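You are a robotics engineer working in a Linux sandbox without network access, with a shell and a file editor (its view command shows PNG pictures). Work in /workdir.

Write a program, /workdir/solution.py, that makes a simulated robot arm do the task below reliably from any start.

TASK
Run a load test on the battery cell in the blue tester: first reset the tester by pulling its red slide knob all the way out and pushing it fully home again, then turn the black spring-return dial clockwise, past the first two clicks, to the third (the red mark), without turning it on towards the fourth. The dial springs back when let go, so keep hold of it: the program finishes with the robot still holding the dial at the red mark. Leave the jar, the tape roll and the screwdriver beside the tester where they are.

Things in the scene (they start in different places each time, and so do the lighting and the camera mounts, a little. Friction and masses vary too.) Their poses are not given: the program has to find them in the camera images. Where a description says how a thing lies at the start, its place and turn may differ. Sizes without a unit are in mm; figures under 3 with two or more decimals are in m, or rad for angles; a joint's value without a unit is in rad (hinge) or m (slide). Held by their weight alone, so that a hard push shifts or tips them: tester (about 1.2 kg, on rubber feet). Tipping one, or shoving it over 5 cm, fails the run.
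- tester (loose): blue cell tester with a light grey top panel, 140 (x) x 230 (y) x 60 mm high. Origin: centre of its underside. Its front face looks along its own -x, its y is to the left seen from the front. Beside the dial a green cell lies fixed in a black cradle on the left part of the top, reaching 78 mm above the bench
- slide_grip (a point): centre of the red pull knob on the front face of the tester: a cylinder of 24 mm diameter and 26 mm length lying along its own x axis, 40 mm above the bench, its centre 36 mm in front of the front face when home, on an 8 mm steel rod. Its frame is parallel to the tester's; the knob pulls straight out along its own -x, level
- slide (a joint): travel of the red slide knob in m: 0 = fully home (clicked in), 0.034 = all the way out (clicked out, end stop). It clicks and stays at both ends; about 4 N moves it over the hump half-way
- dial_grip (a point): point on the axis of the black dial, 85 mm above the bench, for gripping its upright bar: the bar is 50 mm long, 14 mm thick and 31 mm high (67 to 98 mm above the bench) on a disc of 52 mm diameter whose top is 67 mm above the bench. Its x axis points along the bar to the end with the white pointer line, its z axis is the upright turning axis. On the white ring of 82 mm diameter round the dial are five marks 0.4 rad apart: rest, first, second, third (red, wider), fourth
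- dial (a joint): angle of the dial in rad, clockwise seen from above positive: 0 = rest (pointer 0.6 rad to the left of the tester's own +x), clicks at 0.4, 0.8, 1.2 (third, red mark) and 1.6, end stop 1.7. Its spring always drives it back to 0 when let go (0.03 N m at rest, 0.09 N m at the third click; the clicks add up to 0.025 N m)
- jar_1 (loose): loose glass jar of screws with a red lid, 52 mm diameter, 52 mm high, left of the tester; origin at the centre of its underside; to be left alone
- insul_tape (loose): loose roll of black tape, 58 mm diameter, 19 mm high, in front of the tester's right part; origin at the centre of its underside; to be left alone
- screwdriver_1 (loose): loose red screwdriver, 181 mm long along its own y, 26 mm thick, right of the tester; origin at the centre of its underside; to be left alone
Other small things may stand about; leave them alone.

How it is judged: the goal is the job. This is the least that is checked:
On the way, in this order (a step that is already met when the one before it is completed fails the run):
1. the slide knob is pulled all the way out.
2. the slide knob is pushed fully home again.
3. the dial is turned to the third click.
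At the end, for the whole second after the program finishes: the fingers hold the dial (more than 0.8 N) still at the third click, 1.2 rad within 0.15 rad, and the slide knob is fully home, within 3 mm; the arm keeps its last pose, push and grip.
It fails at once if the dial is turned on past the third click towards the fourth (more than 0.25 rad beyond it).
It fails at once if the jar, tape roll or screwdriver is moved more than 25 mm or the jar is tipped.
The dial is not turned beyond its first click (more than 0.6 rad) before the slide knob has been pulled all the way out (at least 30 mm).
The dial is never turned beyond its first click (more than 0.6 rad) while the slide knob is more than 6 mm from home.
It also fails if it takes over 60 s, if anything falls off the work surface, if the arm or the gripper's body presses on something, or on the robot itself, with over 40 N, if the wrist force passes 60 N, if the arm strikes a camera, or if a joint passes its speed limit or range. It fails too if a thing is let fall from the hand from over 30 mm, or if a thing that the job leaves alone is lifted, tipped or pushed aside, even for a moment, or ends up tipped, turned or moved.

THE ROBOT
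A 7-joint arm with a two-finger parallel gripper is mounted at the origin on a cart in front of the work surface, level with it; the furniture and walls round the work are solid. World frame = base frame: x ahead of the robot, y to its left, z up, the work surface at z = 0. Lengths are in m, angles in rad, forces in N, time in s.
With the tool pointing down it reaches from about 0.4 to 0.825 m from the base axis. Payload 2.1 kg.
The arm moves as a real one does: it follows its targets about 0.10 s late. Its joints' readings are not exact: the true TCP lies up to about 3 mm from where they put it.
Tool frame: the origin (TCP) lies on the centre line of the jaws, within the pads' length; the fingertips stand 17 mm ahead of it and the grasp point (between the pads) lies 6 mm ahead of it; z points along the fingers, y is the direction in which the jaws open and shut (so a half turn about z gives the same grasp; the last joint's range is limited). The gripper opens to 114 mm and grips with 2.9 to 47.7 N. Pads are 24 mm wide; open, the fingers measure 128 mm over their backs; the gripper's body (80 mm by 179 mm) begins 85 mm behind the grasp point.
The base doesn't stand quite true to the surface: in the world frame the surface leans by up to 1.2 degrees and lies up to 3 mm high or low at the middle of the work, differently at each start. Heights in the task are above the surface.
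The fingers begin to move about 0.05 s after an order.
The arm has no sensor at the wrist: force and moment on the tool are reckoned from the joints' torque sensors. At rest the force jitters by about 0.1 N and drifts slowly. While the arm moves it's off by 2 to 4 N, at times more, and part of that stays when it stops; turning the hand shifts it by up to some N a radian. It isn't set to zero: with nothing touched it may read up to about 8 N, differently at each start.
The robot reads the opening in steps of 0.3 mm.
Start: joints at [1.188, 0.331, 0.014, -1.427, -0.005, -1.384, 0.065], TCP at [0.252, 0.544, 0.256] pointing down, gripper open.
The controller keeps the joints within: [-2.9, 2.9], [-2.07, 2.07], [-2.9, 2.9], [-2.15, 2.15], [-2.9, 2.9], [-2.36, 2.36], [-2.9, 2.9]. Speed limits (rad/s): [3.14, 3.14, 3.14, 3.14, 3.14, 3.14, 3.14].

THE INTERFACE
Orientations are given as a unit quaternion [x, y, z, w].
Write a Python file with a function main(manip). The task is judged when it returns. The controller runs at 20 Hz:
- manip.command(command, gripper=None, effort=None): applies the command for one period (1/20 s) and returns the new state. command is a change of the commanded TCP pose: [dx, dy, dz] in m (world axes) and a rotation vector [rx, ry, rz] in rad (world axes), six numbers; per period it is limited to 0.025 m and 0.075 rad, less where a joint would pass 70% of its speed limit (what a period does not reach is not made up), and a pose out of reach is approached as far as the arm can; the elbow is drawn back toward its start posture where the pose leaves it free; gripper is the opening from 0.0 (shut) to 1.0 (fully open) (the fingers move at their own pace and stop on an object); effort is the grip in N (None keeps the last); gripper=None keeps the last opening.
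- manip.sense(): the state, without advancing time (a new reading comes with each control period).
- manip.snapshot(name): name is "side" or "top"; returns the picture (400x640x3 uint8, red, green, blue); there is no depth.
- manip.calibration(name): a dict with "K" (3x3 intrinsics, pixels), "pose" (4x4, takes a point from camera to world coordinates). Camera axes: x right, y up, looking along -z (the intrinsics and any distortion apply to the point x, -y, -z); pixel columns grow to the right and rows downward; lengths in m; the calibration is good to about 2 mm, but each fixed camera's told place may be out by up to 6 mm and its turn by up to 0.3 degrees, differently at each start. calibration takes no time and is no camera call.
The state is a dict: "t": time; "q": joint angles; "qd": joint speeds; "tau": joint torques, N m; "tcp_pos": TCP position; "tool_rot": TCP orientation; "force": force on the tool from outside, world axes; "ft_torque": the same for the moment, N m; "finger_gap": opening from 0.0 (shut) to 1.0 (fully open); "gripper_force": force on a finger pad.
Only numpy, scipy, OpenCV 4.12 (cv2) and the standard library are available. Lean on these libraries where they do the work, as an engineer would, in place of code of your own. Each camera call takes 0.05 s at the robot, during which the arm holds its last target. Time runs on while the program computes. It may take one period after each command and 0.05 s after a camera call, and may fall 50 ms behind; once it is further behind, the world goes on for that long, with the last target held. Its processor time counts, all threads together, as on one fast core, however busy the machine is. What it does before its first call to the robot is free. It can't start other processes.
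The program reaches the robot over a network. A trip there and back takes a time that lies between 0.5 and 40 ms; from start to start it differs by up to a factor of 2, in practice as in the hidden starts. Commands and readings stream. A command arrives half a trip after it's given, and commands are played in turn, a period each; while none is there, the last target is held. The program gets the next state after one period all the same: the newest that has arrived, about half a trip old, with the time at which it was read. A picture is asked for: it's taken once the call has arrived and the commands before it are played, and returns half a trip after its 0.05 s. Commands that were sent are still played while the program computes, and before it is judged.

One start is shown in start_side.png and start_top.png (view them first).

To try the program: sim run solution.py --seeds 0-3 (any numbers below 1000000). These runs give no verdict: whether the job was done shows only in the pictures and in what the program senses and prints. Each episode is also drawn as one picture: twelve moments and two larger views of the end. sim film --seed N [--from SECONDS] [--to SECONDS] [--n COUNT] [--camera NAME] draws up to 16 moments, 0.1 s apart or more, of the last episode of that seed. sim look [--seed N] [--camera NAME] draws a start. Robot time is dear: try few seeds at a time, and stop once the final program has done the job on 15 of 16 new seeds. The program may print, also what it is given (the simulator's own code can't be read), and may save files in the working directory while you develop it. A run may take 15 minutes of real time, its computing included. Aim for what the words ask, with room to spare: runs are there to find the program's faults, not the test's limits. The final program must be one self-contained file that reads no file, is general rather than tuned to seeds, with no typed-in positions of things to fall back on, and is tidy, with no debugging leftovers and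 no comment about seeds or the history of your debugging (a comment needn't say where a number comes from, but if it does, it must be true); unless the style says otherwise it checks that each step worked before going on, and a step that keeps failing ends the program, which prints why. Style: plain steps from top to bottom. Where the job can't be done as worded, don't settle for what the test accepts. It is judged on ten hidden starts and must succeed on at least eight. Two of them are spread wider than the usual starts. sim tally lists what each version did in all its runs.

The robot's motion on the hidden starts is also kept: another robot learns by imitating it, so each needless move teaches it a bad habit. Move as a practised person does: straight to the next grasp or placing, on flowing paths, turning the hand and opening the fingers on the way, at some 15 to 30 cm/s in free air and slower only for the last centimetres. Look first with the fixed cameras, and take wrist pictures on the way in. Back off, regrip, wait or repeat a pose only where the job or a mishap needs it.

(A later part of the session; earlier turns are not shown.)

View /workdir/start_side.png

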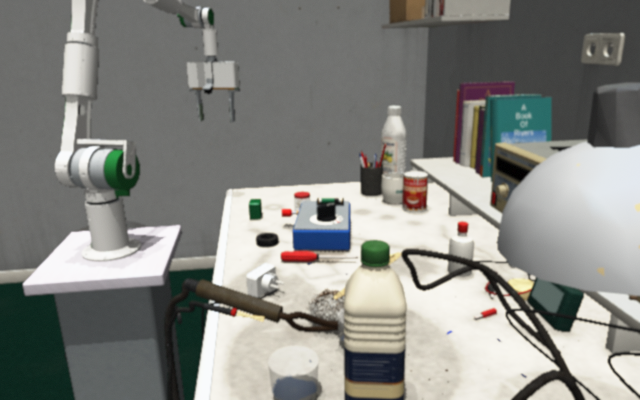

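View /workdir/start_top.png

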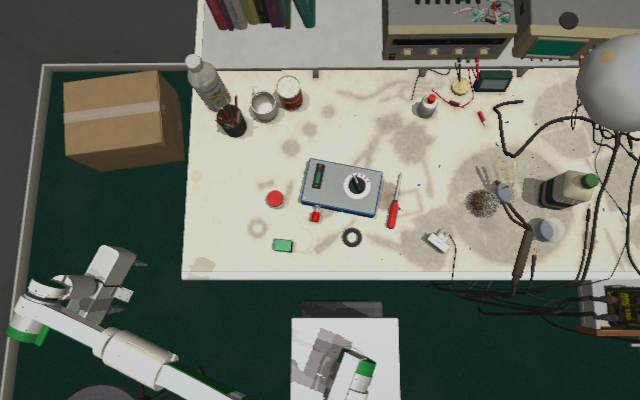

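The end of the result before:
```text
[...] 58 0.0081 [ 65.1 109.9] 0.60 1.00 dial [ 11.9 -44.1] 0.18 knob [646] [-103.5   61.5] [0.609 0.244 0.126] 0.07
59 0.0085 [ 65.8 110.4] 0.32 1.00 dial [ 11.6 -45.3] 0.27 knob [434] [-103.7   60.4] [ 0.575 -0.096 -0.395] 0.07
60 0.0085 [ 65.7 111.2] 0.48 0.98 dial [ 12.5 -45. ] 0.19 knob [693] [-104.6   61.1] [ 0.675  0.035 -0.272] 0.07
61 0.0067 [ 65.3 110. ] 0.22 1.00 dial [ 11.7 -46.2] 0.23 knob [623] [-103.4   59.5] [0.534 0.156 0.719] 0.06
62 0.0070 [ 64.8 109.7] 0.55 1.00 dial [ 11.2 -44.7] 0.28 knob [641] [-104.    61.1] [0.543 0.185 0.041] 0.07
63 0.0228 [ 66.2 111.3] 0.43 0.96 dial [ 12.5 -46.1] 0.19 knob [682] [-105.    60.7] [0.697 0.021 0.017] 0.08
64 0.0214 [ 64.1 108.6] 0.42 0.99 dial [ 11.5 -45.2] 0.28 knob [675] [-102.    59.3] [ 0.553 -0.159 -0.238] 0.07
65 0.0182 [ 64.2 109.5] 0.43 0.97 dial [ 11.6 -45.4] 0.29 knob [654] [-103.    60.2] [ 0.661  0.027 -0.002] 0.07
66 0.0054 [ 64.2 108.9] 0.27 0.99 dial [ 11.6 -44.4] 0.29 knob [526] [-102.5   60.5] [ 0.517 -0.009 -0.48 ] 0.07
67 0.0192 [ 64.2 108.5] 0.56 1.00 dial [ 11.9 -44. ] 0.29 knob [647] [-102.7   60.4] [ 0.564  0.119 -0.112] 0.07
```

```bash
cd /workdir; python3 - <<'E'
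import re
s=open('per.py').read()
s=re.sub(r'\n    print\(.*','',s)
s=s.replace('> 0.03:','> 0.05:')
open('per_q.py','w').write(s)
E
cat > mot1.py <<'E'

OPENING=0.114
class Arm:
    def __init__(s,manip):
        s.m=manip; s.state=manip.sense(); s.pos=np.array(s.state['tcp_pos']); s.rot=Rotation.from_quat(s.state['tool_rot']); s.log=[]; s.tag=''
        s.yaw=np.arctan2(*s.rot.as_matrix()[1::-1,0])
    def step(s,pos=None,yaw=None,gap=None,effort=None):
        pos=s.pos if pos is None else pos; yaw=s.yaw if yaw is None else yaw
        rot=Rotation.from_euler('xz',[np.pi,yaw])
        s.state=s.m.command(np.r_[pos-s.pos,(rot*s.rot.inv()).as_rotvec()],None if gap is None else gap/OPENING,effort)
        s.pos,s.yaw,s.rot=np.array(pos),yaw,rot
        s.log.append(dict(s.state,cp=s.pos,cy=yaw,tag=s.tag))
    def wait(s,n,**k):
        for _ in range(n): s.step(**k)
    def glide(s,pts,yaw,T,**k):
        from scipy.interpolate import BPoly
        c=BPoly(np.array([s.pos,*pts])[:,None],[0,1]);y0=s.yaw
        for t in np.linspace(0,1,int(T*20)+1)[1:]:
            u=t*t*(3-2*t);w=min(1,t/.8);w=w*w*(3-2*w)
            s.step(c(u),y0+(yaw-y0)*w,**k)
    def centre(s,width,yaw):
        n=left_of(yaw); s.wait(4); f0=s.state['force'].copy()
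        s.tag+='c'; s.wait(20,gap=0,effort=2.9)
        f=(s.state['force']-f0)@n; off=np.sign(f)*(s.state['finger_gap']*OPENING-width)/2
        print('centre',f,off); s.tag+='m'
        s.glide([s.pos+off*n],yaw,0.4); s.wait(8); s.tag+='g'; s.wait(8,effort=15)
        return off*n
def main(manip):
    import pickle,hashlib
    p=Picture(manip,'top');T=find_tester(p);D=find_dial(p,T);K=find_knob(p,T);yaw=T[2];print(T,D,K)
    a=Arm(manip);pics={}
    try:
        g=K+0.004*UP
        a.tag='go';a.glide([g+0.2*UP,g+.1*UP,g],yaw,3.0,gap=0.06)
        a.tag='k';o=a.centre(.024,yaw); pics['k']=[manip.snapshot(n) for n in ('top','side')]
        h=a.pos.copy();a.tag='pull';a.glide([h-0.036*heading(yaw)],yaw,1.2);a.wait(8)
        a.tag='push';a.glide([h+0.002*heading(yaw)],yaw,1.2);a.wait(8)
        a.tag='open';a.wait(8,gap=.05)
        d=D+o;d[2]=.092
        a.tag='go2';a.glide([a.pos+.13*UP,d+.09*UP,d],yaw+.6,2.0)
        a.tag='d';a.centre(.014,yaw+.6); pics['d']=[manip.snapshot(n) for n in ('top','side')]
        a.tag='turn';a.glide([a.pos],yaw-.6,2.0);a.wait(10); pics['e']=[manip.snapshot(n) for n in ('top','side')]
    finally:
        c={n:manip.calibration(n) for n in ('top','side')}
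        h=hashlib.md5(np.array(c['top']['pose']).tobytes()).hexdigest()[:6];print(h)
        pickle.dump(dict(log=a.log,T=T,D=D,K=K,pics=pics,cal=c),open(f'data/r_{h}.pkl','wb'))
E
cat per_q.py mot1.py > exp.py; sim run exp.py --seeds 0-1
cat > show.py <<'E'
import pickle,sys,numpy as np
from scipy.spatial.transform import Rotation as R
d=pickle.load(open(f'data/r_{sys.argv[1]}.pkl','rb'));y=d['T'][2];M=R.from_euler('z',-y).as_matrix()
np.set_printoptions(suppress=True,linewidth=200,formatter={'float':lambda x:'%6.1f'%x})
for i,l in enumerate(d['log']):
    if l['tag'].startswith('go') and i%4: continue
    ya=np.arctan2(*R.from_quat(l['tool_rot']).as_matrix()[1::-1,0])
    print('%5.2f %-5s'%(l['t'],l['tag']),M@(l['cp']-d['K'])*1000,M@(l['tcp_pos']-l['cp'])*1000,'F',M@l['force'],'Tz%6.2f yaw %.3f %6.3f gap %5.1f gf %4.1f'%(l['ft_torque'][2],l['cy']-y,ya-l['cy'],l['finger_gap']*114,l['gripper_force']))
E
python3 show.py 2823d8
```

```text
seed 0: ran (17.85 s)
  peaks (forces smoothed over 0.04 s; joint_speed as a share of its limit): {'wrist_N': 11.17, 'joint_speed': 0.33}
  printed:
    [ 0.64033378 -0.07617066 -0.48412317] [ 0.63015181 -0.12124014  0.06      ] [0.57734109 0.02568827 0.04      ]
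    centre -0.19129124431675973 -6.066584463625124e-05
    centre 5.097205807288201 3.5388409371147136e-05
    2823d8
seed 1: ran (17.81 s)
  peaks (forces smoothed over 0.04 s; joint_speed as a share of its limit): {'wrist_N': 8.94, 'joint_speed': 0.33}
  printed:
    [0.59389037 0.06181794 0.0079881 ] [0.60635878 0.01730308 0.06      ] [0.49005022 0.12076595 0.04      ]
    centre -1.041570628909864 -6.066584463625124e-05
    centre -4.39761384841723 -0.00017896776466443543
    d4c734
seed 0 drawn, picture: /workdir/pics/film_10_0.png
seed 1 drawn, picture: /workdir/pics/film_10_1.png
2 run
 0.12 go    [-531.9  306.5  210.9] [  -1.4    0.7   -0.1] F [   1.6    2.0   -3.2] Tz -0.11 yaw 1.621  0.002 gap 114.0 gf  0.0
 0.33 go    [-502.4  289.4  210.4] [ -23.4   13.8    1.3] F [  -0.8    1.1   -2.9] Tz -0.03 yaw 1.574  0.039 gap  98.2 gf  0.0
 0.53 go    [-441.8  254.6  208.7] [ -39.6   25.1    4.6] F [  -0.8    3.0   -3.6] Tz -0.11 yaw 1.474  0.070 gap  71.2 gf  0.0
 0.72 go    [-362.8  209.0  204.5] [ -49.6   31.7    7.0] F [   1.2    4.0   -3.5] Tz -0.22 yaw 1.331  0.096 gap  60.3 gf  0.0
 0.93 go    [-277.8  160.1  196.9] [ -51.7   33.5    9.7] F [   3.1    3.8   -3.9] Tz -0.24 yaw 1.157  0.114 gap  60.0 gf  0.0
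 1.12 go    [-197.6  113.8  185.0] [ -47.7   30.6   14.1] F [   4.3    3.9   -2.4] Tz -0.27 yaw 0.963  0.125 gap  60.0 gf  0.0
 1.32 go    [-129.5   74.6  168.6] [ -40.0   22.8   15.4] F [   5.6    1.7   -2.4] Tz -0.27 yaw 0.761  0.128 gap  60.0 gf  0.0
 1.52 go    [ -77.2   44.5  148.0] [ -29.4   16.5   17.9] F [   7.4    1.1   -1.8] Tz -0.34 yaw 0.562  0.124 gap  60.0 gf  0.0
 1.73 go    [ -41.0   23.6  124.4] [ -19.2   10.4   19.8] F [   8.3    1.1   -3.8] Tz -0.38 yaw 0.377  0.111 gap  60.0 gf  0.0
 1.93 go    [ -18.8   10.9   99.2] [ -10.6    5.2   20.8] F [  10.9    0.1   -3.7] Tz -0.48 yaw 0.217  0.093 gap  60.0 gf  0.0
 2.12 go    [  -7.1    4.1   74.0] [  -2.3    1.5   22.2] F [   9.4   -2.5   -4.7] Tz -0.46 yaw 0.094  0.067 gap  60.0 gf  0.0
 2.33 go    [  -2.0    1.2   50.5] [   2.9   -0.6   22.0] F [  11.7   -3.8   -2.7] Tz -0.57 yaw 0.018  0.034 gap  60.0 gf  0.0
 2.52 go    [  -0.4    0.2   30.5] [   4.4   -0.7   18.9] F [  12.0   -4.2   -1.5] Tz -0.60 yaw -0.000  0.000 gap  60.0 gf  0.0
 2.73 go    [  -0.0    0.0   15.3] [   3.1    2.1   14.4] F [  11.0   -4.3   -3.5] Tz -0.58 yaw -0.000 -0.001 gap  60.0 gf  0.0
 2.92 go    [  -0.0    0.0    6.2] [   3.7    1.2   10.0] F [  12.5   -3.1   -2.9] Tz -0.59 yaw -0.000 -0.002 gap  60.0 gf  0.0
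 3.12 k     [   0.0    0.0    4.0] [   3.9    0.7    5.4] F [  13.1   -3.0   -3.7] Tz -0.63 yaw -0.000 -0.002 gap  60.0 gf  0.0
 3.17 k     [   0.0    0.0    4.0] [   4.0    0.6    4.5] F [  12.9   -3.5   -3.1] Tz -0.62 yaw -0.000 -0.003 gap  60.0 gf  0.0
 3.23 k     [   0.0    0.0    4.0] [   3.9    0.4    3.8] F [  12.9   -3.9   -1.8] Tz -0.61 yaw -0.000 -0.003 gap  60.0 gf  0.0
 3.27 k     [   0.0    0.0    4.0] [   3.8    0.2    3.1] F [  12.2   -3.5   -1.4] Tz -0.59 yaw -0.000 -0.003 gap  60.0 gf  0.0
 3.33 kc    [   0.0    0.0    4.0] [   3.6    0.1    2.5] F [  12.0   -3.7   -2.2] Tz -0.57 yaw -0.000 -0.003 gap  60.0 gf  0.0
 3.38 kc    [   0.0    0.0    4.0] [   3.6    0.1    2.5] F [  11.9   -3.9   -2.1] Tz -0.57 yaw -0.000 -0.003 gap  59.7 gf  0.0
 3.42 kc    [   0.0    0.0    4.0] [   3.7    0.2    2.7] F [  11.6   -4.1   -2.5] Tz -0.56 yaw -0.000 -0.003 gap  56.3 gf  0.0
 3.48 kc    [   0.0    0.0    4.0] [   3.8    0.2    3.0] F [  10.7   -3.8   -1.9] Tz -0.51 yaw -0.000 -0.003 gap  50.5 gf  0.0
 3.52 kc    [   0.0    0.0    4.0] [   3.8    0.3    3.3] F [  10.3   -3.4   -2.5] Tz -0.50 yaw -0.000 -0.003 gap  44.2 gf  0.0
 3.58 kc    [   0.0    0.0    4.0] [   3.9    0.4    3.6] F [   9.9   -3.6   -3.0] Tz -0.48 yaw -0.000 -0.003 gap  37.6 gf  0.0
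 3.62 kc    [   0.0    0.0    4.0] [   3.9    0.4    3.9] F [  10.5   -4.2   -3.7] Tz -0.52 yaw -0.000 -0.003 gap  30.7 gf  0.0
 3.67 kc    [   0.0    0.0    4.0] [   4.0    0.5    4.1] F [  10.3   -3.7   -3.9] Tz -0.51 yaw -0.000 -0.002 gap  24.1 gf  0.4
 3.73 kc    [   0.0    0.0    4.0] [   4.0    0.4    4.1] F [  10.7   -4.1   -5.1] Tz -0.53 yaw -0.000 -0.001 gap  24.1 gf  2.9
 3.77 kc    [   0.0    0.0    4.0] [   4.0    0.4    4.1] F [  10.8   -4.0   -5.5] Tz -0.52 yaw -0.000 -0.001 gap  24.1 gf  2.9
 3.83 kc    [   0.0    0.0    4.0] [   4.0    0.4    4.2] F [  10.9   -4.1   -5.8] Tz -0.52 yaw -0.000 -0.001 gap  24.1 gf  2.9
 3.88 kc    [   0.0    0.0    4.0] [   4.0    0.4    4.2] F [  11.1   -4.2   -6.0] Tz -0.51 yaw -0.000 -0.001 gap  24.1 gf  2.9
 3.92 kc    [   0.0    0.0    4.0] [   4.0    0.4    4.2] F [  11.0   -4.1   -6.2] Tz -0.52 yaw -0.000 -0.001 gap  24.1 gf  2.9
 3.98 kc    [   0.0    0.0    4.0] [   3.9    0.4    4.2] F [  11.1   -4.1   -6.3] Tz -0.51 yaw -0.000 -0.001 gap  24.1 gf  2.9
 4.03 kc    [   0.0    0.0    4.0] [   3.9    0.4    4.2] F [  10.9   -3.9   -6.4] Tz -0.51 yaw -0.000 -0.001 gap  24.1 gf  2.9
 4.08 kc    [   0.0    0.0    4.0] [   3.9    0.4    4.2] F [  10.8   -3.9   -6.6] Tz -0.50 yaw -0.000 -0.001 gap  24.1 gf  2.9
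 4.12 kc    [   0.0    0.0    4.0] [   3.9    0.4    4.2] F [  11.0   -3.9   -6.7] Tz -0.52 yaw -0.000 -0.001 gap  24.1 gf  2.9
 4.17 kc    [   0.0    0.0    4.0] [   3.9    0.4    4.2] F [  10.9   -3.7   -6.9] Tz -0.52 yaw -0.000 -0.001 gap  24.1 gf  2.9
 4.22 kc    [   0.0    0.0    4.0] [   3.8    0.4    4.2] F [  11.1   -3.7   -7.0] Tz -0.51 yaw -0.000 -0.001 gap  24.1 gf  2.9
 4.28 kc    [   0.0    0.0    4.0] [   3.8    0.4    4.2] F [  11.2   -3.7   -7.2] Tz -0.52 yaw -0.000 -0.001 gap  24.1 gf  2.9
 4.33 kcm   [  -0.0   -0.0    4.0] [   3.8    0.4    4.2] F [  11.1   -3.8   -7.7] Tz -0.52 yaw -0.000 -0.001 gap  24.1 gf  2.9
 4.38 kcm   [  -0.0   -0.0    4.0] [   3.8    0.4    4.3] F [  11.2   -3.8   -7.7] Tz -0.52 yaw -0.000 -0.001 gap  24.1 gf  2.9
 4.42 kcm   [  -0.0   -0.0    4.0] [   3.8    0.5    4.3] F [  11.1   -3.8   -7.9] Tz -0.51 yaw -0.000 -0.001 gap  24.1 gf  2.9
 4.47 kcm   [  -0.0   -0.0    4.0] [   3.8    0.5    4.3] F [  11.1   -3.7   -8.1] Tz -0.52 yaw -0.000 -0.001 gap  24.1 gf  2.9
 4.53 kcm   [  -0.0   -0.0    4.0] [   3.8    0.5    4.3] F [  11.1   -3.8   -8.0] Tz -0.52 yaw 0.000 -0.001 gap  24.1 gf  2.9
 4.58 kcm   [   0.0   -0.1    4.0] [   3.8    0.5    4.3] F [  11.2   -3.8   -8.3] Tz -0.52 yaw 0.000 -0.001 gap  24.1 gf  2.9
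 4.62 kcm   [   0.0   -0.1    4.0] [   3.8    0.5    4.3] F [  11.0   -4.1   -8.3] Tz -0.50 yaw 0.000 -0.001 gap  24.1 gf  2.9
 4.67 kcm   [  -0.0   -0.1    4.0] [   3.8    0.5    4.3] F [  10.9   -3.9   -8.6] Tz -0.50 yaw 0.000 -0.001 gap  24.1 gf  2.9
 4.72 kcm   [  -0.0   -0.1    4.0] [   3.8    0.5    4.3] F [  11.0   -3.9   -8.6] Tz -0.50 yaw 0.000 -0.001 gap  24.1 gf  2.9
 4.78 kcm   [  -0.0   -0.1    4.0] [   3.8    0.5    4.3] F [  11.1   -4.1   -8.7] Tz -0.50 yaw 0.000 -0.002 gap  24.1 gf  2.9
 4.83 kcm   [  -0.0   -0.1    4.0] [   3.8    0.5    4.3] F [  10.9   -4.0   -8.9] Tz -0.50 yaw 0.000 -0.002 gap  24.1 gf  2.9
 4.88 kcm   [  -0.0   -0.1    4.0] [   3.8    0.5    4.3] F [  11.0   -4.1   -9.0] Tz -0.50 yaw 0.000 -0.002 gap  24.1 gf  2.9
 4.92 kcm   [  -0.0   -0.1    4.0] [   3.8    0.5    4.3] F [  11.0   -4.0   -9.2] Tz -0.49 yaw 0.000 -0.002 gap  24.1 gf  2.9
 4.97 kcm   [  -0.0   -0.1    4.0] [   3.8    0.5    4.3] F [  10.9   -4.1   -9.4] Tz -0.49 yaw 0.000 -0.002 gap  24.1 gf  2.9
 5.03 kcm   [  -0.0   -0.1    4.0] [   3.8    0.5    4.4] F [  10.7   -4.1   -9.2] Tz -0.49 yaw 0.000 -0.002 gap  24.1 gf  2.9
 5.08 kcm   [  -0.0   -0.1    4.0] [   3.8    0.5    4.4] F [  11.1   -4.3   -9.1] Tz -0.50 yaw 0.000 -0.002 gap  24.1 gf  2.9
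 5.12 kcmg  [  -0.0   -0.1    4.0] [   3.9    0.5    4.4] F [  10.9   -4.3   -9.1] Tz -0.48 yaw 0.000 -0.002 gap  23.5 gf 15.1
 5.17 kcmg  [  -0.0   -0.1    4.0] [   3.9    0.5    4.5] F [  10.8   -4.5   -9.0] Tz -0.49 yaw 0.000 -0.002 gap  23.5 gf 15.0
 5.22 kcmg  [  -0.0   -0.1    4.0] [   3.9    0.5    4.5] F [  10.9   -4.5   -8.9] Tz -0.48 yaw 0.000 -0.002 gap  23.5 gf 15.0
 5.28 kcmg  [  -0.0   -0.1    4.0] [   3.9    0.5    4.5] F [  10.9   -4.6   -8.9] Tz -0.49 yaw 0.000 -0.002 gap  23.5 gf 15.0
 5.33 kcmg  [  -0.0   -0.1    4.0] [   3.9    0.5    4.5] F [  10.9   -4.4   -9.2] Tz -0.48 yaw 0.000 -0.002 gap  23.5 gf 15.0
 5.38 kcmg  [  -0.0   -0.1    4.0] [   3.9    0.5    4.5] F [  10.7   -4.4   -9.0] Tz -0.49 yaw 0.000 -0.002 gap  23.5 gf 15.0
 5.42 kcmg  [  -0.0   -0.1    4.0] [   3.9    0.5    4.5] F [  10.8   -4.6   -9.0] Tz -0.49 yaw 0.000 -0.002 gap  23.5 gf 15.0
 5.47 kcmg  [  -0.0   -0.1    4.0] [   3.9    0.5    4.5] F [  10.8   -4.6   -9.0] Tz -0.48 yaw 0.000 -0.002 gap  23.5 gf 15.0
 5.71 pull  [  -0.2   -0.1    4.0] [   4.1    0.5    4.6] F [  10.8   -4.7   -9.0] Tz -0.49 yaw 0.000 -0.002 gap  23.5 gf 15.0
 5.76 pull  [  -0.7   -0.1    4.0] [   4.6    0.5    4.5] F [  10.7   -4.6   -9.1] Tz -0.48 yaw 0.000 -0.002 gap  23.5 gf 15.0
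 5.81 pull  [  -1.5   -0.1    4.0] [   5.4    0.5    4.5] F [  10.6   -4.3   -9.3] Tz -0.48 yaw 0.000 -0.002 gap  23.5 gf 15.0
 5.86 pull  [  -2.7   -0.1    4.0] [   6.5    0.5    4.6] F [  11.5   -4.0   -9.2] Tz -0.49 yaw 0.000 -0.002 gap  23.5 gf 15.0
 5.91 pull  [  -4.0   -0.1    4.0] [   7.5    0.5    4.7] F [  12.2   -4.4   -9.0] Tz -0.52 yaw 0.000 -0.003 gap  23.5 gf 15.0
 5.96 pull  [  -5.6   -0.1    4.0] [   8.4    0.5    4.7] F [  13.5   -4.7   -9.2] Tz -0.56 yaw 0.000 -0.003 gap  23.5 gf 15.0
 6.01 pull  [  -7.4   -0.1    4.0] [   9.3    0.5    4.8] F [  13.5   -3.0   -9.7] Tz -0.51 yaw 0.000 -0.003 gap  23.5 gf 15.0
 6.06 pull  [  -9.3   -0.1    4.0] [  10.1    0.4    4.9] F [  14.0   -2.5   -9.7] Tz -0.50 yaw 0.000 -0.003 gap  23.5 gf 15.0
 6.11 pull  [ -11.4   -0.1    4.0] [  10.9   -0.0    5.0] F [  14.1   -2.1  -10.4] Tz -0.42 yaw 0.000 -0.003 gap  23.5 gf 15.0
 6.16 pull  [ -13.5   -0.1    4.0] [  11.5   -0.7    5.0] F [  14.7   -1.9  -10.0] Tz -0.38 yaw 0.000 -0.003 gap  23.5 gf 15.1
 6.21 pull  [ -15.8   -0.1    4.0] [  12.1   -1.3    5.0] F [  17.0   -2.8   -9.6] Tz -0.43 yaw 0.000 -0.003 gap  23.5 gf 15.1
 6.26 pull  [ -18.0   -0.1    4.0] [  12.4   -1.9    5.1] F [  16.2   -3.2  -10.5] Tz -0.40 yaw 0.000 -0.002 gap  23.5 gf 15.1
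 6.31 pull  [ -20.2   -0.1    4.0] [  12.6   -2.2    5.1] F [  15.3   -2.4   -9.3] Tz -0.35 yaw 0.000 -0.001 gap  23.5 gf 15.1
 6.36 pull  [ -22.5   -0.1    4.0] [  12.4   -2.2    5.1] F [  16.7   -3.2   -8.7] Tz -0.42 yaw 0.000 -0.001 gap  23.5 gf 15.1
 6.41 pull  [ -24.6   -0.1    4.0] [  11.9   -2.0    5.0] F [  16.8   -4.4   -8.5] Tz -0.46 yaw 0.000 -0.002 gap  23.5 gf 15.1
 6.46 pull  [ -26.7   -0.1    4.0] [  11.3   -1.6    5.0] F [  15.4   -4.0   -8.3] Tz -0.42 yaw 0.000 -0.002 gap  23.5 gf 15.1
 6.51 pull  [ -28.6   -0.1    4.0] [  10.5   -1.3    4.8] F [  15.0   -4.9   -8.3] Tz -0.45 yaw 0.000 -0.003 gap  23.5 gf 15.0
 6.56 pull  [ -30.4   -0.1    4.0] [   9.9   -0.9    4.8] F [  15.0   -5.0   -9.3] Tz -0.46 yaw 0.000 -0.003 gap  23.5 gf 15.0
 6.61 pull  [ -32.0   -0.1    4.0] [   9.2   -0.6    4.7] F [  15.4   -4.4   -9.0] Tz -0.47 yaw 0.000 -0.003 gap  23.5 gf 15.0
 6.66 pull  [ -33.3   -0.1    4.0] [   8.5   -0.3    4.7] F [  15.3   -3.0   -8.5] Tz -0.45 yaw 0.000 -0.003 gap  23.5 gf 15.0
 6.71 pull  [ -34.5   -0.1    4.0] [   7.8   -0.1    4.7] F [  15.5   -2.5   -9.3] Tz -0.47 yaw 0.000 -0.003 gap  23.5 gf 15.0
 6.76 pull  [ -35.3   -0.1    4.0] [   7.1    0.1    4.7] F [  14.1   -3.8   -9.3] Tz -0.41 yaw 0.000 -0.003 gap  23.5 gf 15.0
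 6.81 pull  [ -35.8   -0.1    4.0] [   6.3    0.3    4.7] F [  13.9   -4.4   -9.6] Tz -0.41 yaw 0.000 -0.003 gap  23.5 gf 15.0
 6.86 pull  [ -36.0   -0.1    4.0] [   5.4    0.4    4.7] F [  14.1   -3.8   -9.9] Tz -0.42 yaw 0.000 -0.002 gap  23.5 gf 15.0
 6.91 pull  [ -36.0   -0.1    4.0] [   4.6    0.5    4.7] F [  14.0   -3.5   -8.6] Tz -0.42 yaw 0.000 -0.002 gap  23.5 gf 15.0
 6.96 pull  [ -36.0   -0.1    4.0] [   4.2    0.5    4.7] F [  14.2   -4.4   -8.7] Tz -0.43 yaw 0.000 -0.002 gap  23.5 gf 15.0
 7.01 pull  [ -36.0   -0.1    4.0] [   3.9    0.7    4.7] F [  14.4   -4.8   -9.3] Tz -0.45 yaw 0.000 -0.002 gap  23.5 gf 15.0
 7.06 pull  [ -36.0   -0.1    4.0] [   3.6    0.9    4.6] F [  14.0   -5.0   -9.1] Tz -0.46 yaw 0.000 -0.002 gap  23.5 gf 15.0
 7.11 pull  [ -36.0   -0.1    4.0] [   3.4    1.0    4.5] F [  13.6   -4.8   -8.9] Tz -0.47 yaw 0.000 -0.002 gap  23.5 gf 15.0
 7.16 pull  [ -36.0   -0.1    4.0] [   3.3    1.0    4.5] F [  13.7   -4.7   -8.5] Tz -0.46 yaw 0.000 -0.001 gap  23.5 gf 15.0
 7.21 pull  [ -36.0   -0.1    4.0] [   3.3    1.0    4.5] F [  13.5   -4.6   -8.7] Tz -0.47 yaw 0.000 -0.001 gap  23.5 gf 15.0
 7.26 pull  [ -36.0   -0.1    4.0] [   3.3    1.0    4.5] F [  13.5   -4.5   -8.7] Tz -0.47 yaw 0.000 -0.001 gap  23.5 gf 15.0
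 7.31 push  [ -35.8   -0.1    4.0] [   3.1    1.0    4.5] F [  13.7   -4.5   -8.8] Tz -0.48 yaw 0.000 -0.002 gap  23.5 gf 15.0
 7.36 push  [ -35.3   -0.1    4.0] [   2.6    1.0    4.5] F [  13.5   -4.6   -8.8] Tz -0.47 yaw 0.000 -0.002 gap  23.5 gf 15.0
 7.41 push  [ -34.4   -0.1    4.0] [   1.9    1.0    4.5] F [  13.6   -4.5   -8.7] Tz -0.49 yaw 0.000 -0.002 gap  23.5 gf 15.0
 7.46 push  [ -33.2   -0.1    4.0] [   0.9    1.0    4.5] F [  13.9   -4.3   -8.4] Tz -0.50 yaw 0.000 -0.002 gap  23.5 gf 15.0
 7.51 push  [ -31.7   -0.1    4.0] [  -0.4    1.0    4.4] F [  13.9   -3.1   -7.4] Tz -0.48 yaw 0.000 -0.002 gap  23.5 gf 15.0
 7.56 push  [ -30.1   -0.1    4.0] [  -1.8    1.0    4.5] F [  13.7   -3.1   -8.6] Tz -0.45 yaw 0.000 -0.003 gap  23.5 gf 15.0
 7.61 push  [ -28.2   -0.1    4.0] [  -3.0    1.0    4.9] F [  13.0   -3.2   -9.0] Tz -0.42 yaw 0.000 -0.004 gap  23.5 gf 15.0
 7.66 push  [ -26.1   -0.1    4.0] [  -3.5    1.0    5.1] F [  13.0   -3.0   -9.1] Tz -0.43 yaw 0.000 -0.004 gap  23.5 gf 15.0
 7.71 push  [ -24.0   -0.1    4.0] [  -4.0    1.0    5.1] F [  11.2   -2.8   -9.5] Tz -0.38 yaw 0.000 -0.005 gap  23.5 gf 15.0
 7.76 push  [ -21.7   -0.1    4.0] [  -4.7    1.0    5.0] F [  11.0   -2.4   -8.7] Tz -0.40 yaw 0.000 -0.004 gap  23.5 gf 15.0
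 7.81 push  [ -19.4   -0.1    4.0] [  -6.5    1.0    4.9] F [  10.2   -2.2   -8.7] Tz -0.41 yaw 0.000 -0.003 gap  23.5 gf 15.0
 7.86 push  [ -17.0   -0.1    4.0] [  -8.4    1.7    4.4] F [   8.5   -3.3   -6.4] Tz -0.57 yaw 0.000 -0.003 gap  23.5 gf 15.0
 7.91 push  [ -14.6   -0.1    4.0] [  -9.6    2.3    4.2] F [   4.9   -2.7   -3.1] Tz -0.56 yaw 0.000 -0.008 gap  23.5 gf 15.0
 7.96 push  [ -12.3   -0.1    4.0] [  -9.1    3.2    4.3] F [   3.9   -4.9   -3.9] Tz -0.65 yaw 0.000 -0.012 gap  23.5 gf 15.0
 8.01 push  [ -10.0   -0.1    4.0] [  -8.3    3.5    4.3] F [   5.2   -3.5   -4.5] Tz -0.70 yaw 0.000 -0.014 gap  23.5 gf 15.0
 8.06 push  [  -7.9   -0.1    4.0] [  -7.7    3.3    4.3] F [   5.8   -2.2   -4.5] Tz -0.78 yaw 0.000 -0.013 gap  23.5 gf 15.0
 8.11 push  [  -5.8   -0.1    4.0] [  -6.9    3.0    4.3] F [   5.4   -2.1   -4.5] Tz -0.78 yaw 0.000 -0.012 gap  23.5 gf 15.0
< truncated lines 130-144 >
...[   2.0   -0.1    4.0] [   3.6    0.3    4.2] F [   5.4   -3.5   -4.7] Tz -0.76 yaw 0.000 -0.003 gap  23.5 gf 15.0
 8.91 open  [   2.0   -0.1    4.0] [   3.6    0.3    4.2] F [   5.2   -3.6   -4.3] Tz -0.76 yaw 0.000 -0.003 gap  23.5 gf 15.0
 8.96 open  [   2.0   -0.1    4.0] [   3.7    0.4    4.2] F [   5.0   -3.9   -4.0] Tz -0.67 yaw 0.000 -0.001 gap  23.8 gf  6.3
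 9.01 open  [   2.0   -0.1    4.0] [   8.9    1.5    5.2] F [   8.9   -5.5   -3.3] Tz -0.50 yaw 0.000  0.007 gap  27.3 gf  0.0
 9.06 open  [   2.0   -0.1    4.0] [  10.5    1.2    5.8] F [   9.4   -4.9   -4.8] Tz -0.49 yaw 0.000  0.005 gap  33.0 gf  0.0
 9.11 open  [   2.0   -0.1    4.0] [   9.5    0.0    5.7] F [  10.9   -4.8   -5.0] Tz -0.57 yaw 0.000  0.004 gap  39.3 gf  0.0
 9.16 open  [   2.0   -0.1    4.0] [   8.3   -0.7    5.7] F [  11.6   -3.1   -3.6] Tz -0.56 yaw 0.000  0.001 gap  45.7 gf  0.0
 9.21 open  [   2.0   -0.1    4.0] [   7.5   -0.5    5.6] F [  11.9   -4.4   -2.9] Tz -0.60 yaw 0.000  0.000 gap  48.5 gf  0.0
 9.26 open  [   2.0   -0.1    4.0] [   7.6    0.5    5.5] F [  11.6   -4.6   -1.8] Tz -0.58 yaw 0.000  0.000 gap  49.4 gf  0.0
 9.31 go2   [   2.0   -0.1    4.7] [   7.6    1.7    4.7] F [  12.0   -5.0   -2.4] Tz -0.60 yaw 0.002 -0.001 gap  49.7 gf  0.0
 9.51 go2   [   2.6   -0.6   20.1] [   4.5    2.0   -7.3] F [  13.5   -3.5   -6.1] Tz -0.65 yaw 0.039 -0.030 gap  50.0 gf  0.0
 9.71 go2   [   7.2   -4.9   48.3] [  -2.1    2.4  -15.6] F [  10.8   -4.2   -5.9] Tz -0.53 yaw 0.116 -0.056 gap  50.0 gf  0.0
 9.91 go2   [  19.4  -16.3   78.6] [  -5.4    8.9  -15.6] F [  10.7   -2.1   -2.9] Tz -0.52 yaw 0.217 -0.073 gap  50.0 gf  0.0
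10.11 go2   [  39.9  -35.4  101.7] [ -10.5   14.0   -9.9] F [   8.7   -0.6   -2.4] Tz -0.41 yaw 0.328 -0.079 gap  50.0 gf  0.0
10.31 go2   [  64.9  -58.7  111.6] [ -12.9   16.1    1.0] F [   9.2   -0.7   -2.5] Tz -0.43 yaw 0.436 -0.076 gap  50.0 gf  0.0
10.51 go2   [  88.3  -80.5  107.2] [ -11.1   14.3   11.5] F [   7.7    0.7   -2.6] Tz -0.35 yaw 0.526 -0.059 gap  50.0 gf  0.0
10.71 go2   [ 104.9  -96.0   91.8] [  -6.2    9.2   18.4] F [   7.8    0.4   -1.0] Tz -0.35 yaw 0.585 -0.036 gap  50.0 gf  0.0
10.91 go2   [ 113.0 -103.6   72.0] [  -0.1    1.9   20.4] F [   9.0    1.5   -3.3] Tz -0.41 yaw 0.600 -0.011 gap  50.0 gf  0.0
11.11 go2   [ 115.0 -105.4   56.3] [   5.1    1.7   16.8] F [   8.2   -1.1   -3.5] Tz -0.36 yaw 0.600 -0.002 gap  50.0 gf  0.0
11.31 d     [ 115.1 -105.5   52.0] [   4.1    2.9    6.8] F [   7.9   -0.2   -3.3] Tz -0.36 yaw 0.600  0.001 gap  50.0 gf  0.0
11.36 d     [ 115.1 -105.5   52.0] [   3.7    3.6    5.5] F [   7.1   -0.2   -3.6] Tz -0.32 yaw 0.600  0.003 gap  50.0 gf  0.0
11.41 d     [ 115.1 -105.5   52.0] [   3.8    3.2    5.0] F [   8.0    0.4   -3.4] Tz -0.35 yaw 0.600  0.002 gap  50.0 gf  0.0
11.46 d     [ 115.1 -105.5   52.0] [   4.0    2.2    5.0] F [   8.9    0.7   -3.8] Tz -0.40 yaw 0.600  0.000 gap  50.0 gf  0.0
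11.51 dc    [ 115.1 -105.5   52.0] [   4.1    1.9    5.0] F [   8.2    1.0   -4.1] Tz -0.38 yaw 0.600 -0.000 gap  50.0 gf  0.0
11.56 dc    [ 115.1 -105.5   52.0] [   4.1    1.8    5.0] F [   8.1    1.1   -3.7] Tz -0.38 yaw 0.600 -0.000 gap  49.7 gf  0.0
11.61 dc    [ 115.1 -105.5   52.0] [   4.0    1.8    4.9] F [   8.0    1.2   -3.6] Tz -0.38 yaw 0.600 -0.000 gap  46.2 gf  0.0
11.66 dc    [ 115.1 -105.5   52.0] [   4.0    1.5    4.9] F [   8.2    1.1   -3.4] Tz -0.38 yaw 0.600 -0.001 gap  40.5 gf  0.0
11.71 dc    [ 115.1 -105.5   52.0] [   4.0    1.3    4.8] F [   8.7    1.4   -3.6] Tz -0.41 yaw 0.600 -0.001 gap  34.2 gf  0.0
11.76 dc    [ 115.1 -105.5   52.0] [   4.0    1.2    4.8] F [   8.7    1.0   -3.3] Tz -0.39 yaw 0.600 -0.001 gap  27.6 gf  0.0
11.81 dc    [ 115.1 -105.5   52.0] [   4.0    1.0    4.7] F [   9.0    1.5   -3.8] Tz -0.42 yaw 0.600 -0.002 gap  21.0 gf  0.0
11.86 dc    [ 115.1 -105.5   52.0] [   2.7    3.0    4.6] F [   7.9    4.2   -2.9] Tz -0.45 yaw 0.600 -0.005 gap  14.1 gf  2.4
11.91 dc    [ 115.1 -105.5   52.0] [   2.7    3.0    4.6] F [   9.3    4.3   -2.3] Tz -0.50 yaw 0.600 -0.003 gap  14.1 gf  2.9
11.96 dc    [ 115.1 -105.5   52.0] [   2.6    3.1    4.6] F [   9.8    3.8   -2.9] Tz -0.51 yaw 0.600 -0.003 gap  14.1 gf  2.9
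12.01 dc    [ 115.1 -105.5   52.0] [   2.7    3.0    4.6] F [   9.0    4.3   -3.0] Tz -0.49 yaw 0.600 -0.002 gap  14.1 gf  2.9
12.06 dc    [ 115.1 -105.5   52.0] [   2.7    3.0    4.6] F [   9.1    4.0   -3.3] Tz -0.48 yaw 0.600 -0.002 gap  14.1 gf  2.9
12.11 dc    [ 115.1 -105.5   52.0] [   2.7    3.0    4.6] F [   8.8    4.7   -2.4] Tz -0.48 yaw 0.600 -0.002 gap  14.1 gf  2.9
12.16 dc    [ 115.1 -105.5   52.0] [   2.7    3.0    4.6] F [   8.7    4.8   -2.8] Tz -0.47 yaw 0.600 -0.002 gap  14.1 gf  2.9
12.21 dc    [ 115.1 -105.5   52.0] [   2.7    3.0    4.6] F [   8.5    4.7   -2.9] Tz -0.48 yaw 0.600 -0.002 gap  14.1 gf  2.9
12.26 dc    [ 115.1 -105.5   52.0] [   2.7    3.0    4.6] F [   8.0    5.3   -2.2] Tz -0.45 yaw 0.600 -0.002 gap  14.1 gf  2.9
12.31 dc    [ 115.1 -105.5   52.0] [   2.7    3.0    4.6] F [   7.7    5.5   -2.0] Tz -0.44 yaw 0.600 -0.002 gap  14.1 gf  2.9
12.36 dc    [ 115.1 -105.5   52.0] [   2.7    3.0    4.6] F [   7.5    6.0   -1.5] Tz -0.44 yaw 0.600 -0.003 gap  14.1 gf  2.9
12.41 dc    [ 115.1 -105.5   52.0] [   2.7    2.9    4.6] F [   7.1    5.5   -2.0] Tz -0.42 yaw 0.600 -0.006 gap  14.1 gf  2.9
12.46 dc    [ 115.1 -105.5   52.0] [   2.7    2.9    4.6] F [   7.2    5.7   -1.9] Tz -0.43 yaw 0.600 -0.007 gap  14.1 gf  2.9
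12.51 dcm   [ 115.1 -105.5   52.0] [   2.7    2.9    4.6] F [   7.6    6.0   -1.8] Tz -0.45 yaw 0.600 -0.007 gap  14.1 gf  2.9
12.56 dcm   [ 115.1 -105.5   52.0] [   2.7    2.9    4.6] F [   7.5    5.9   -1.7] Tz -0.45 yaw 0.600 -0.007 gap  14.1 gf  2.9
12.61 dcm   [ 115.1 -105.5   52.0] [   2.7    2.9    4.6] F [   7.7    6.0   -1.6] Tz -0.45 yaw 0.600 -0.007 gap  14.1 gf  2.9
12.66 dcm   [ 115.1 -105.5   52.0] [   2.7    2.9    4.6] F [   7.7    6.2   -1.4] Tz -0.46 yaw 0.600 -0.007 gap  14.1 gf  2.9
12.71 dcm   [ 115.1 -105.5   52.0] [   2.7    2.9    4.6] F [   7.6    6.1   -1.6] Tz -0.45 yaw 0.600 -0.007 gap  14.1 gf  2.9
12.76 dcm   [ 115.1 -105.5   52.0] [   2.7    2.9    4.6] F [   7.6    6.1   -1.5] Tz -0.45 yaw 0.600 -0.007 gap  14.1 gf  2.9
12.81 dcm   [ 115.1 -105.5   52.0] [   2.7    2.9    4.6] F [   7.7    6.6   -1.5] Tz -0.46 yaw 0.600 -0.007 gap  14.1 gf  2.9
12.86 dcm   [ 115.1 -105.5   52.0] [   2.7    2.9    4.6] F [   7.7    6.2   -1.5] Tz -0.46 yaw 0.600 -0.007 gap  14.1 gf  2.9
12.91 dcm   [ 115.1 -105.5   52.0] [   2.7    2.9    4.6] F [   7.7    6.1   -1.4] Tz -0.45 yaw 0.600 -0.007 gap  14.1 gf  2.9
12.96 dcm   [ 115.1 -105.5   52.0] [   2.7    2.9    4.6] F [   7.8    6.2   -1.3] Tz -0.46 yaw 0.600 -0.007 gap  14.1 gf  2.9
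13.01 dcm   [ 115.1 -105.5   52.0] [   2.7    2.9    4.6] F [   8.0    6.2   -1.3] Tz -0.46 yaw 0.600 -0.007 gap  14.1 gf  2.9
13.06 dcm   [ 115.1 -105.5   52.0] [   2.7    2.9    4.6] F [   7.9    6.2   -1.4] Tz -0.46 yaw 0.600 -0.006 gap  14.1 gf  2.9
13.11 dcm   [ 115.1 -105.5   52.0] [   2.7    2.9    4.6] F [   7.9    6.3   -1.3] Tz -0.46 yaw 0.600 -0.006 gap  14.1 gf  2.9
13.16 dcm   [ 115.1 -105.5   52.0] [   2.7    2.9    4.6] F [   7.8    6.2   -1.2] Tz -0.47 yaw 0.600 -0.006 gap  14.1 gf  2.9
13.21 dcm   [ 115.1 -105.5   52.0] [   2.7    2.9    4.6] F [   7.9    6.2   -1.1] Tz -0.47 yaw 0.600 -0.006 gap  14.1 gf  2.9
13.26 dcm   [ 115.1 -105.5   52.0] [   2.7    2.9    4.6] F [   7.9    6.1   -1.2] Tz -0.47 yaw 0.600 -0.006 gap  14.1 gf  2.9
13.31 dcmg  [ 115.1 -105.5   52.0] [   2.7    3.0    4.6] F [   7.2    6.5   -1.0] Tz -0.43 yaw 0.600 -0.006 gap  14.1 gf 15.2
13.36 dcmg  [ 115.1 -105.5   52.0] [   2.7    3.0    4.6] F [   6.9    5.7   -0.6] Tz -0.42 yaw 0.600 -0.006 gap  14.1 gf 15.0
13.41 dcmg  [ 115.1 -105.5   52.0] [   2.7    3.0    4.6] F [   6.9    5.6   -0.7] Tz -0.41 yaw 0.600 -0.006 gap  14.1 gf 15.0
13.46 dcmg  [ 115.1 -105.5   52.0] [   2.7    3.0    4.6] F [   6.7    5.8   -0.8] Tz -0.40 yaw 0.600 -0.006 gap  14.1 gf 15.0
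13.51 dcmg  [ 115.1 -105.5   52.0] [   2.7    3.0    4.6] F [   6.7    5.8   -0.7] Tz -0.40 yaw 0.600 -0.006 gap  14.1 gf 15.0
13.56 dcmg  [ 115.1 -105.5   52.0] [   2.7    3.0    4.6] F [   6.7    5.7   -0.7] Tz -0.40 yaw 0.600 -0.006 gap  14.1 gf 15.0
13.61 dcmg  [ 115.1 -105.5   52.0] [   2.7    3.0    4.6] F [   6.8    5.8   -0.7] Tz -0.41 yaw 0.600 -0.006 gap  14.1 gf 15.0
13.66 dcmg  [ 115.1 -105.5   52.0] [   2.7    3.0    4.6] F [   6.9    5.7   -0.9] Tz -0.41 yaw 0.600 -0.006 gap  14.1 gf 15.0
13.89 turn  [ 115.1 -105.5   52.0] [   2.7    3.0    4.6] F [   6.9    5.8   -1.0] Tz -0.40 yaw 0.597 -0.003 gap  14.1 gf 15.0
13.94 turn  [ 115.1 -105.5   52.0] [   2.7    3.0    4.6] F [   6.6    5.7   -0.9] Tz -0.40 yaw 0.587  0.007 gap  14.1 gf 15.0
13.99 turn  [ 115.1 -105.5   52.0] [   2.7    2.9    4.6] F [   6.6    6.1    0.3] Tz -0.39 yaw 0.570  0.021 gap  14.1 gf 15.0
14.04 turn  [ 115.1 -105.5   52.0] [   2.7    2.9    4.6] F [   6.7    6.4    0.6] Tz -0.40 yaw 0.548  0.036 gap  14.1 gf 15.0
14.09 turn  [ 115.1 -105.5   52.0] [   2.7    2.8    4.6] F [   6.5    5.9    1.7] Tz -0.38 yaw 0.521  0.055 gap  14.1 gf 15.0
14.14 turn  [ 115.1 -105.5   52.0] [   2.8    2.8    4.6] F [   6.7    6.4    1.5] Tz -0.38 yaw 0.489  0.073 gap  14.1 gf 15.0
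14.19 turn  [ 115.1 -105.5   52.0] [   2.9    2.6    4.6] F [   8.0    4.8    2.5] Tz -0.41 yaw 0.453  0.086 gap  14.1 gf 15.0
14.24 turn  [ 115.1 -105.5   52.0] [   2.9    2.5    4.6] F [   7.1    4.4    2.6] Tz -0.37 yaw 0.412  0.097 gap  14.1 gf 15.0
14.29 turn  [ 115.1 -105.5   52.0] [   3.0    2.3    4.6] F [   7.6    4.7    1.5] Tz -0.39 yaw 0.369  0.108 gap  14.1 gf 15.0
14.34 turn  [ 115.1 -105.5   52.0] [   3.2    2.0    4.6] F [   8.5    3.7    1.3] Tz -0.44 yaw 0.322  0.117 gap  14.1 gf 15.0
14.39 turn  [ 115.1 -105.5   52.0] [   3.3    1.8    4.6] F [   9.0    2.9    1.8] Tz -0.46 yaw 0.272  0.124 gap  14.1 gf 15.0
14.44 turn  [ 115.1 -105.5   52.0] [   3.4    1.5    4.5] F [   9.5    3.3    0.8] Tz -0.50 yaw 0.220  0.131 gap  14.1 gf 15.0
14.49 turn  [ 115.1 -105.5   52.0] [   3.5    1.2    4.5] F [   9.5    3.3    2.0] Tz -0.50 yaw 0.167  0.136 gap  14.1 gf 15.0
14.54 turn  [ 115.1 -105.5   52.0] [   3.6    0.9    4.5] F [   7.9    1.6    0.6] Tz -0.41 yaw 0.112  0.141 gap  14.1 gf 15.0
14.59 turn  [ 115.1 -105.5   52.0] [   3.6    0.5    4.5] F [   9.8    1.5   -0.1] Tz -0.49 yaw 0.056  0.145 gap  14.1 gf 15.0
14.64 turn  [ 115.1 -105.5   52.0] [   3.7    0.2    4.5] F [  10.4    1.1   -0.2] Tz -0.49 yaw 0.000  0.147 gap  14.1 gf 15.0
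14.69 turn  [ 115.1 -105.5   52.0] [   3.7   -0.2    4.5] F [   9.9    1.7    0.1] Tz -0.44 yaw -0.056  0.149 gap  14.1 gf 15.0
14.74 turn  [ 115.1 -105.5   52.0] [   3.8   -0.5    4.5] F [  10.8   -0.0    1.1] Tz -0.50 yaw -0.112  0.148 gap  14.1 gf 15.0
14.79 turn  [ 115.1 -105.5   52.0] [   3.8   -0.9    4.5] F [  11.5   -0.3    0.9] Tz -0.55 yaw -0.167  0.147 gap  14.1 gf 15.0
14.84 turn  [ 115.1 -105.5   52.0] [   3.7   -1.3    4.5] F [  10.3   -1.1    1.1] Tz -0.51 yaw -0.220  0.144 gap  14.1 gf 15.0
14.89 turn  [ 115.1 -105.5   52.0] [   3.7   -1.7    4.5] F [  11.9   -1.3    1.2] Tz -0.57 yaw -0.272  0.140 gap  14.1 gf 15.0
14.94 turn  [ 115.1 -105.5   52.0] [   3.6   -2.0    4.5] F [  10.9   -1.5    0.4] Tz -0.50 yaw -0.322  0.136 gap  14.1 gf 15.0
14.99 turn  [ 115.1 -105.5   52.0] [   3.6   -2.4    4.5] F [  10.0   -2.9    1.7] Tz -0.46 yaw -0.369  0.131 gap  14.1 gf 15.0
15.04 turn  [ 115.1 -105.5   52.0] [   3.5   -2.7    4.5] F [  10.5   -4.4    1.5] Tz -0.50 yaw -0.413  0.124 gap  14.1 gf 15.0
15.09 turn  [ 115.1 -105.5   52.0] [   3.4   -3.0    4.5] F [  10.2   -3.9    2.3] Tz -0.47 yaw -0.453  0.116 gap  14.1 gf 15.0
15.14 turn  [ 115.1 -105.5   52.0] [   3.3   -3.3    4.5] F [   9.3   -5.7    0.8] Tz -0.49 yaw -0.489  0.106 gap  14.1 gf 15.0
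15.19 turn  [ 115.1 -105.5   52.0] [   3.2   -3.5    4.5] F [  11.3   -4.6    2.8] Tz -0.54 yaw -0.521  0.096 gap  14.1 gf 15.0
15.24 turn  [ 115.1 -105.5   52.0] [   3.1   -3.8    4.5] F [  11.1   -5.2    1.4] Tz -0.55 yaw -0.548  0.084 gap  14.1 gf 15.0
15.29 turn  [ 115.1 -105.5   52.0] [   3.0   -4.0    4.5] F [  11.7   -5.9    1.1] Tz -0.60 yaw -0.570  0.071 gap  14.1 gf 15.0
15.34 turn  [ 115.1 -105.5   52.0] [   2.9   -4.2    4.5] F [  10.1   -6.4    0.3] Tz -0.55 yaw -0.587  0.057 gap  14.1 gf 15.0
15.39 turn  [ 115.1 -105.5   52.0] [   2.8   -4.3    4.5] F [   9.7   -7.2    0.7] Tz -0.55 yaw -0.597  0.042 gap  14.1 gf 15.0
15.44 turn  [ 115.1 -105.5   52.0] [   2.7   -4.4    4.5] F [   9.4   -7.5    0.6] Tz -0.55 yaw -0.600  0.026 gap  14.1 gf 15.0
15.49 turn  [ 115.1 -105.5   52.0] [   2.7   -4.5    4.5] F [   8.6   -8.0    1.5] Tz -0.53 yaw -0.600  0.012 gap  14.1 gf 15.0
15.54 turn  [ 115.1 -105.5   52.0] [   2.6   -4.5    4.5] F [   9.2   -8.8    1.1] Tz -0.57 yaw -0.600  0.004 gap  14.1 gf 15.0
15.59 turn  [ 115.1 -105.5   52.0] [   2.7   -4.5    4.4] F [   9.4   -8.5    2.8] Tz -0.58 yaw -0.600  0.000 gap  14.1 gf 15.1
15.64 turn  [ 115.1 -105.5   52.0] [   2.7   -4.6    4.4] F [   9.5   -7.6    4.6] Tz -0.56 yaw -0.600 -0.001 gap  14.1 gf 15.1
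15.69 turn  [ 115.1 -105.5   52.0] [   2.7   -4.6    4.3] F [   8.9   -7.4    6.8] Tz -0.54 yaw -0.600 -0.001 gap  14.1 gf 15.1
15.74 turn  [ 115.1 -105.5   52.0] [   2.8   -4.6    4.3] F [   8.6   -7.3    6.7] Tz -0.54 yaw -0.600 -0.001 gap  14.1 gf 15.1
15.79 turn  [ 115.1 -105.5   52.0] [   2.8   -4.6    4.3] F [   8.0   -7.3    5.9] Tz -0.52 yaw -0.600 -0.001 gap  14.1 gf 15.1
15.84 turn  [ 115.1 -105.5   52.0] [   2.8   -4.5    4.4] F [   7.3   -7.9    5.5] Tz -0.52 yaw -0.600 -0.001 gap  14.1 gf 15.1
15.89 turn  [ 115.1 -105.5   52.0] [   2.8   -4.5    4.4] F [   6.8   -7.9    5.1] Tz -0.52 yaw -0.600 -0.001 gap  14.1 gf 15.1
15.94 turn  [ 115.1 -105.5   52.0] [   2.8   -4.5    4.4] F [   6.3   -7.6    4.5] Tz -0.49 yaw -0.600 -0.001 gap  14.1 gf 15.1
15.99 turn  [ 115.1 -105.5   52.0] [   2.8   -4.5    4.4] F [   6.1   -7.8    5.0] Tz -0.50 yaw -0.600 -0.001 gap  14.1 gf 15.1
16.04 turn  [ 115.1 -105.5   52.0] [   2.8   -4.5    4.4] F [   6.3   -7.9    5.0] Tz -0.50 yaw -0.600 -0.001 gap  14.1 gf 15.1
16.09 turn  [ 115.1 -105.5   52.0] [   2.8   -4.5    4.4] F [   6.2   -7.7    5.0] Tz -0.50 yaw -0.600 -0.001 gap  14.1 gf 15.1
16.14 turn  [ 115.1 -105.5   52.0] [   2.8   -4.5    4.4] F [   6.3   -7.7    5.0] Tz -0.49 yaw -0.600 -0.001 gap  14.1 gf 15.1
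16.19 turn  [ 115.1 -105.5   52.0] [   2.8   -4.5    4.4] F [   6.5   -7.6    4.9] Tz -0.50 yaw -0.600 -0.001 gap  14.1 gf 15.1
16.24 turn  [ 115.1 -105.5   52.0] [   2.8   -4.5    4.4] F [   6.3   -7.8    5.0] Tz -0.50 yaw -0.600 -0.001 gap  14.1 gf 15.1
16.29 turn  [ 115.1 -105.5   52.0] [   2.8   -4.5    4.4] F [   6.3   -7.7    4.9] Tz -0.49 yaw -0.600 -0.001 gap  14.1 gf 15.1
16.34 turn  [ 115.1 -105.5   52.0] [   2.8   -4.5    4.4] F [   6.4   -7.8    4.9] Tz -0.49 yaw -0.600 -0.001 gap  14.1 gf 15.1
```

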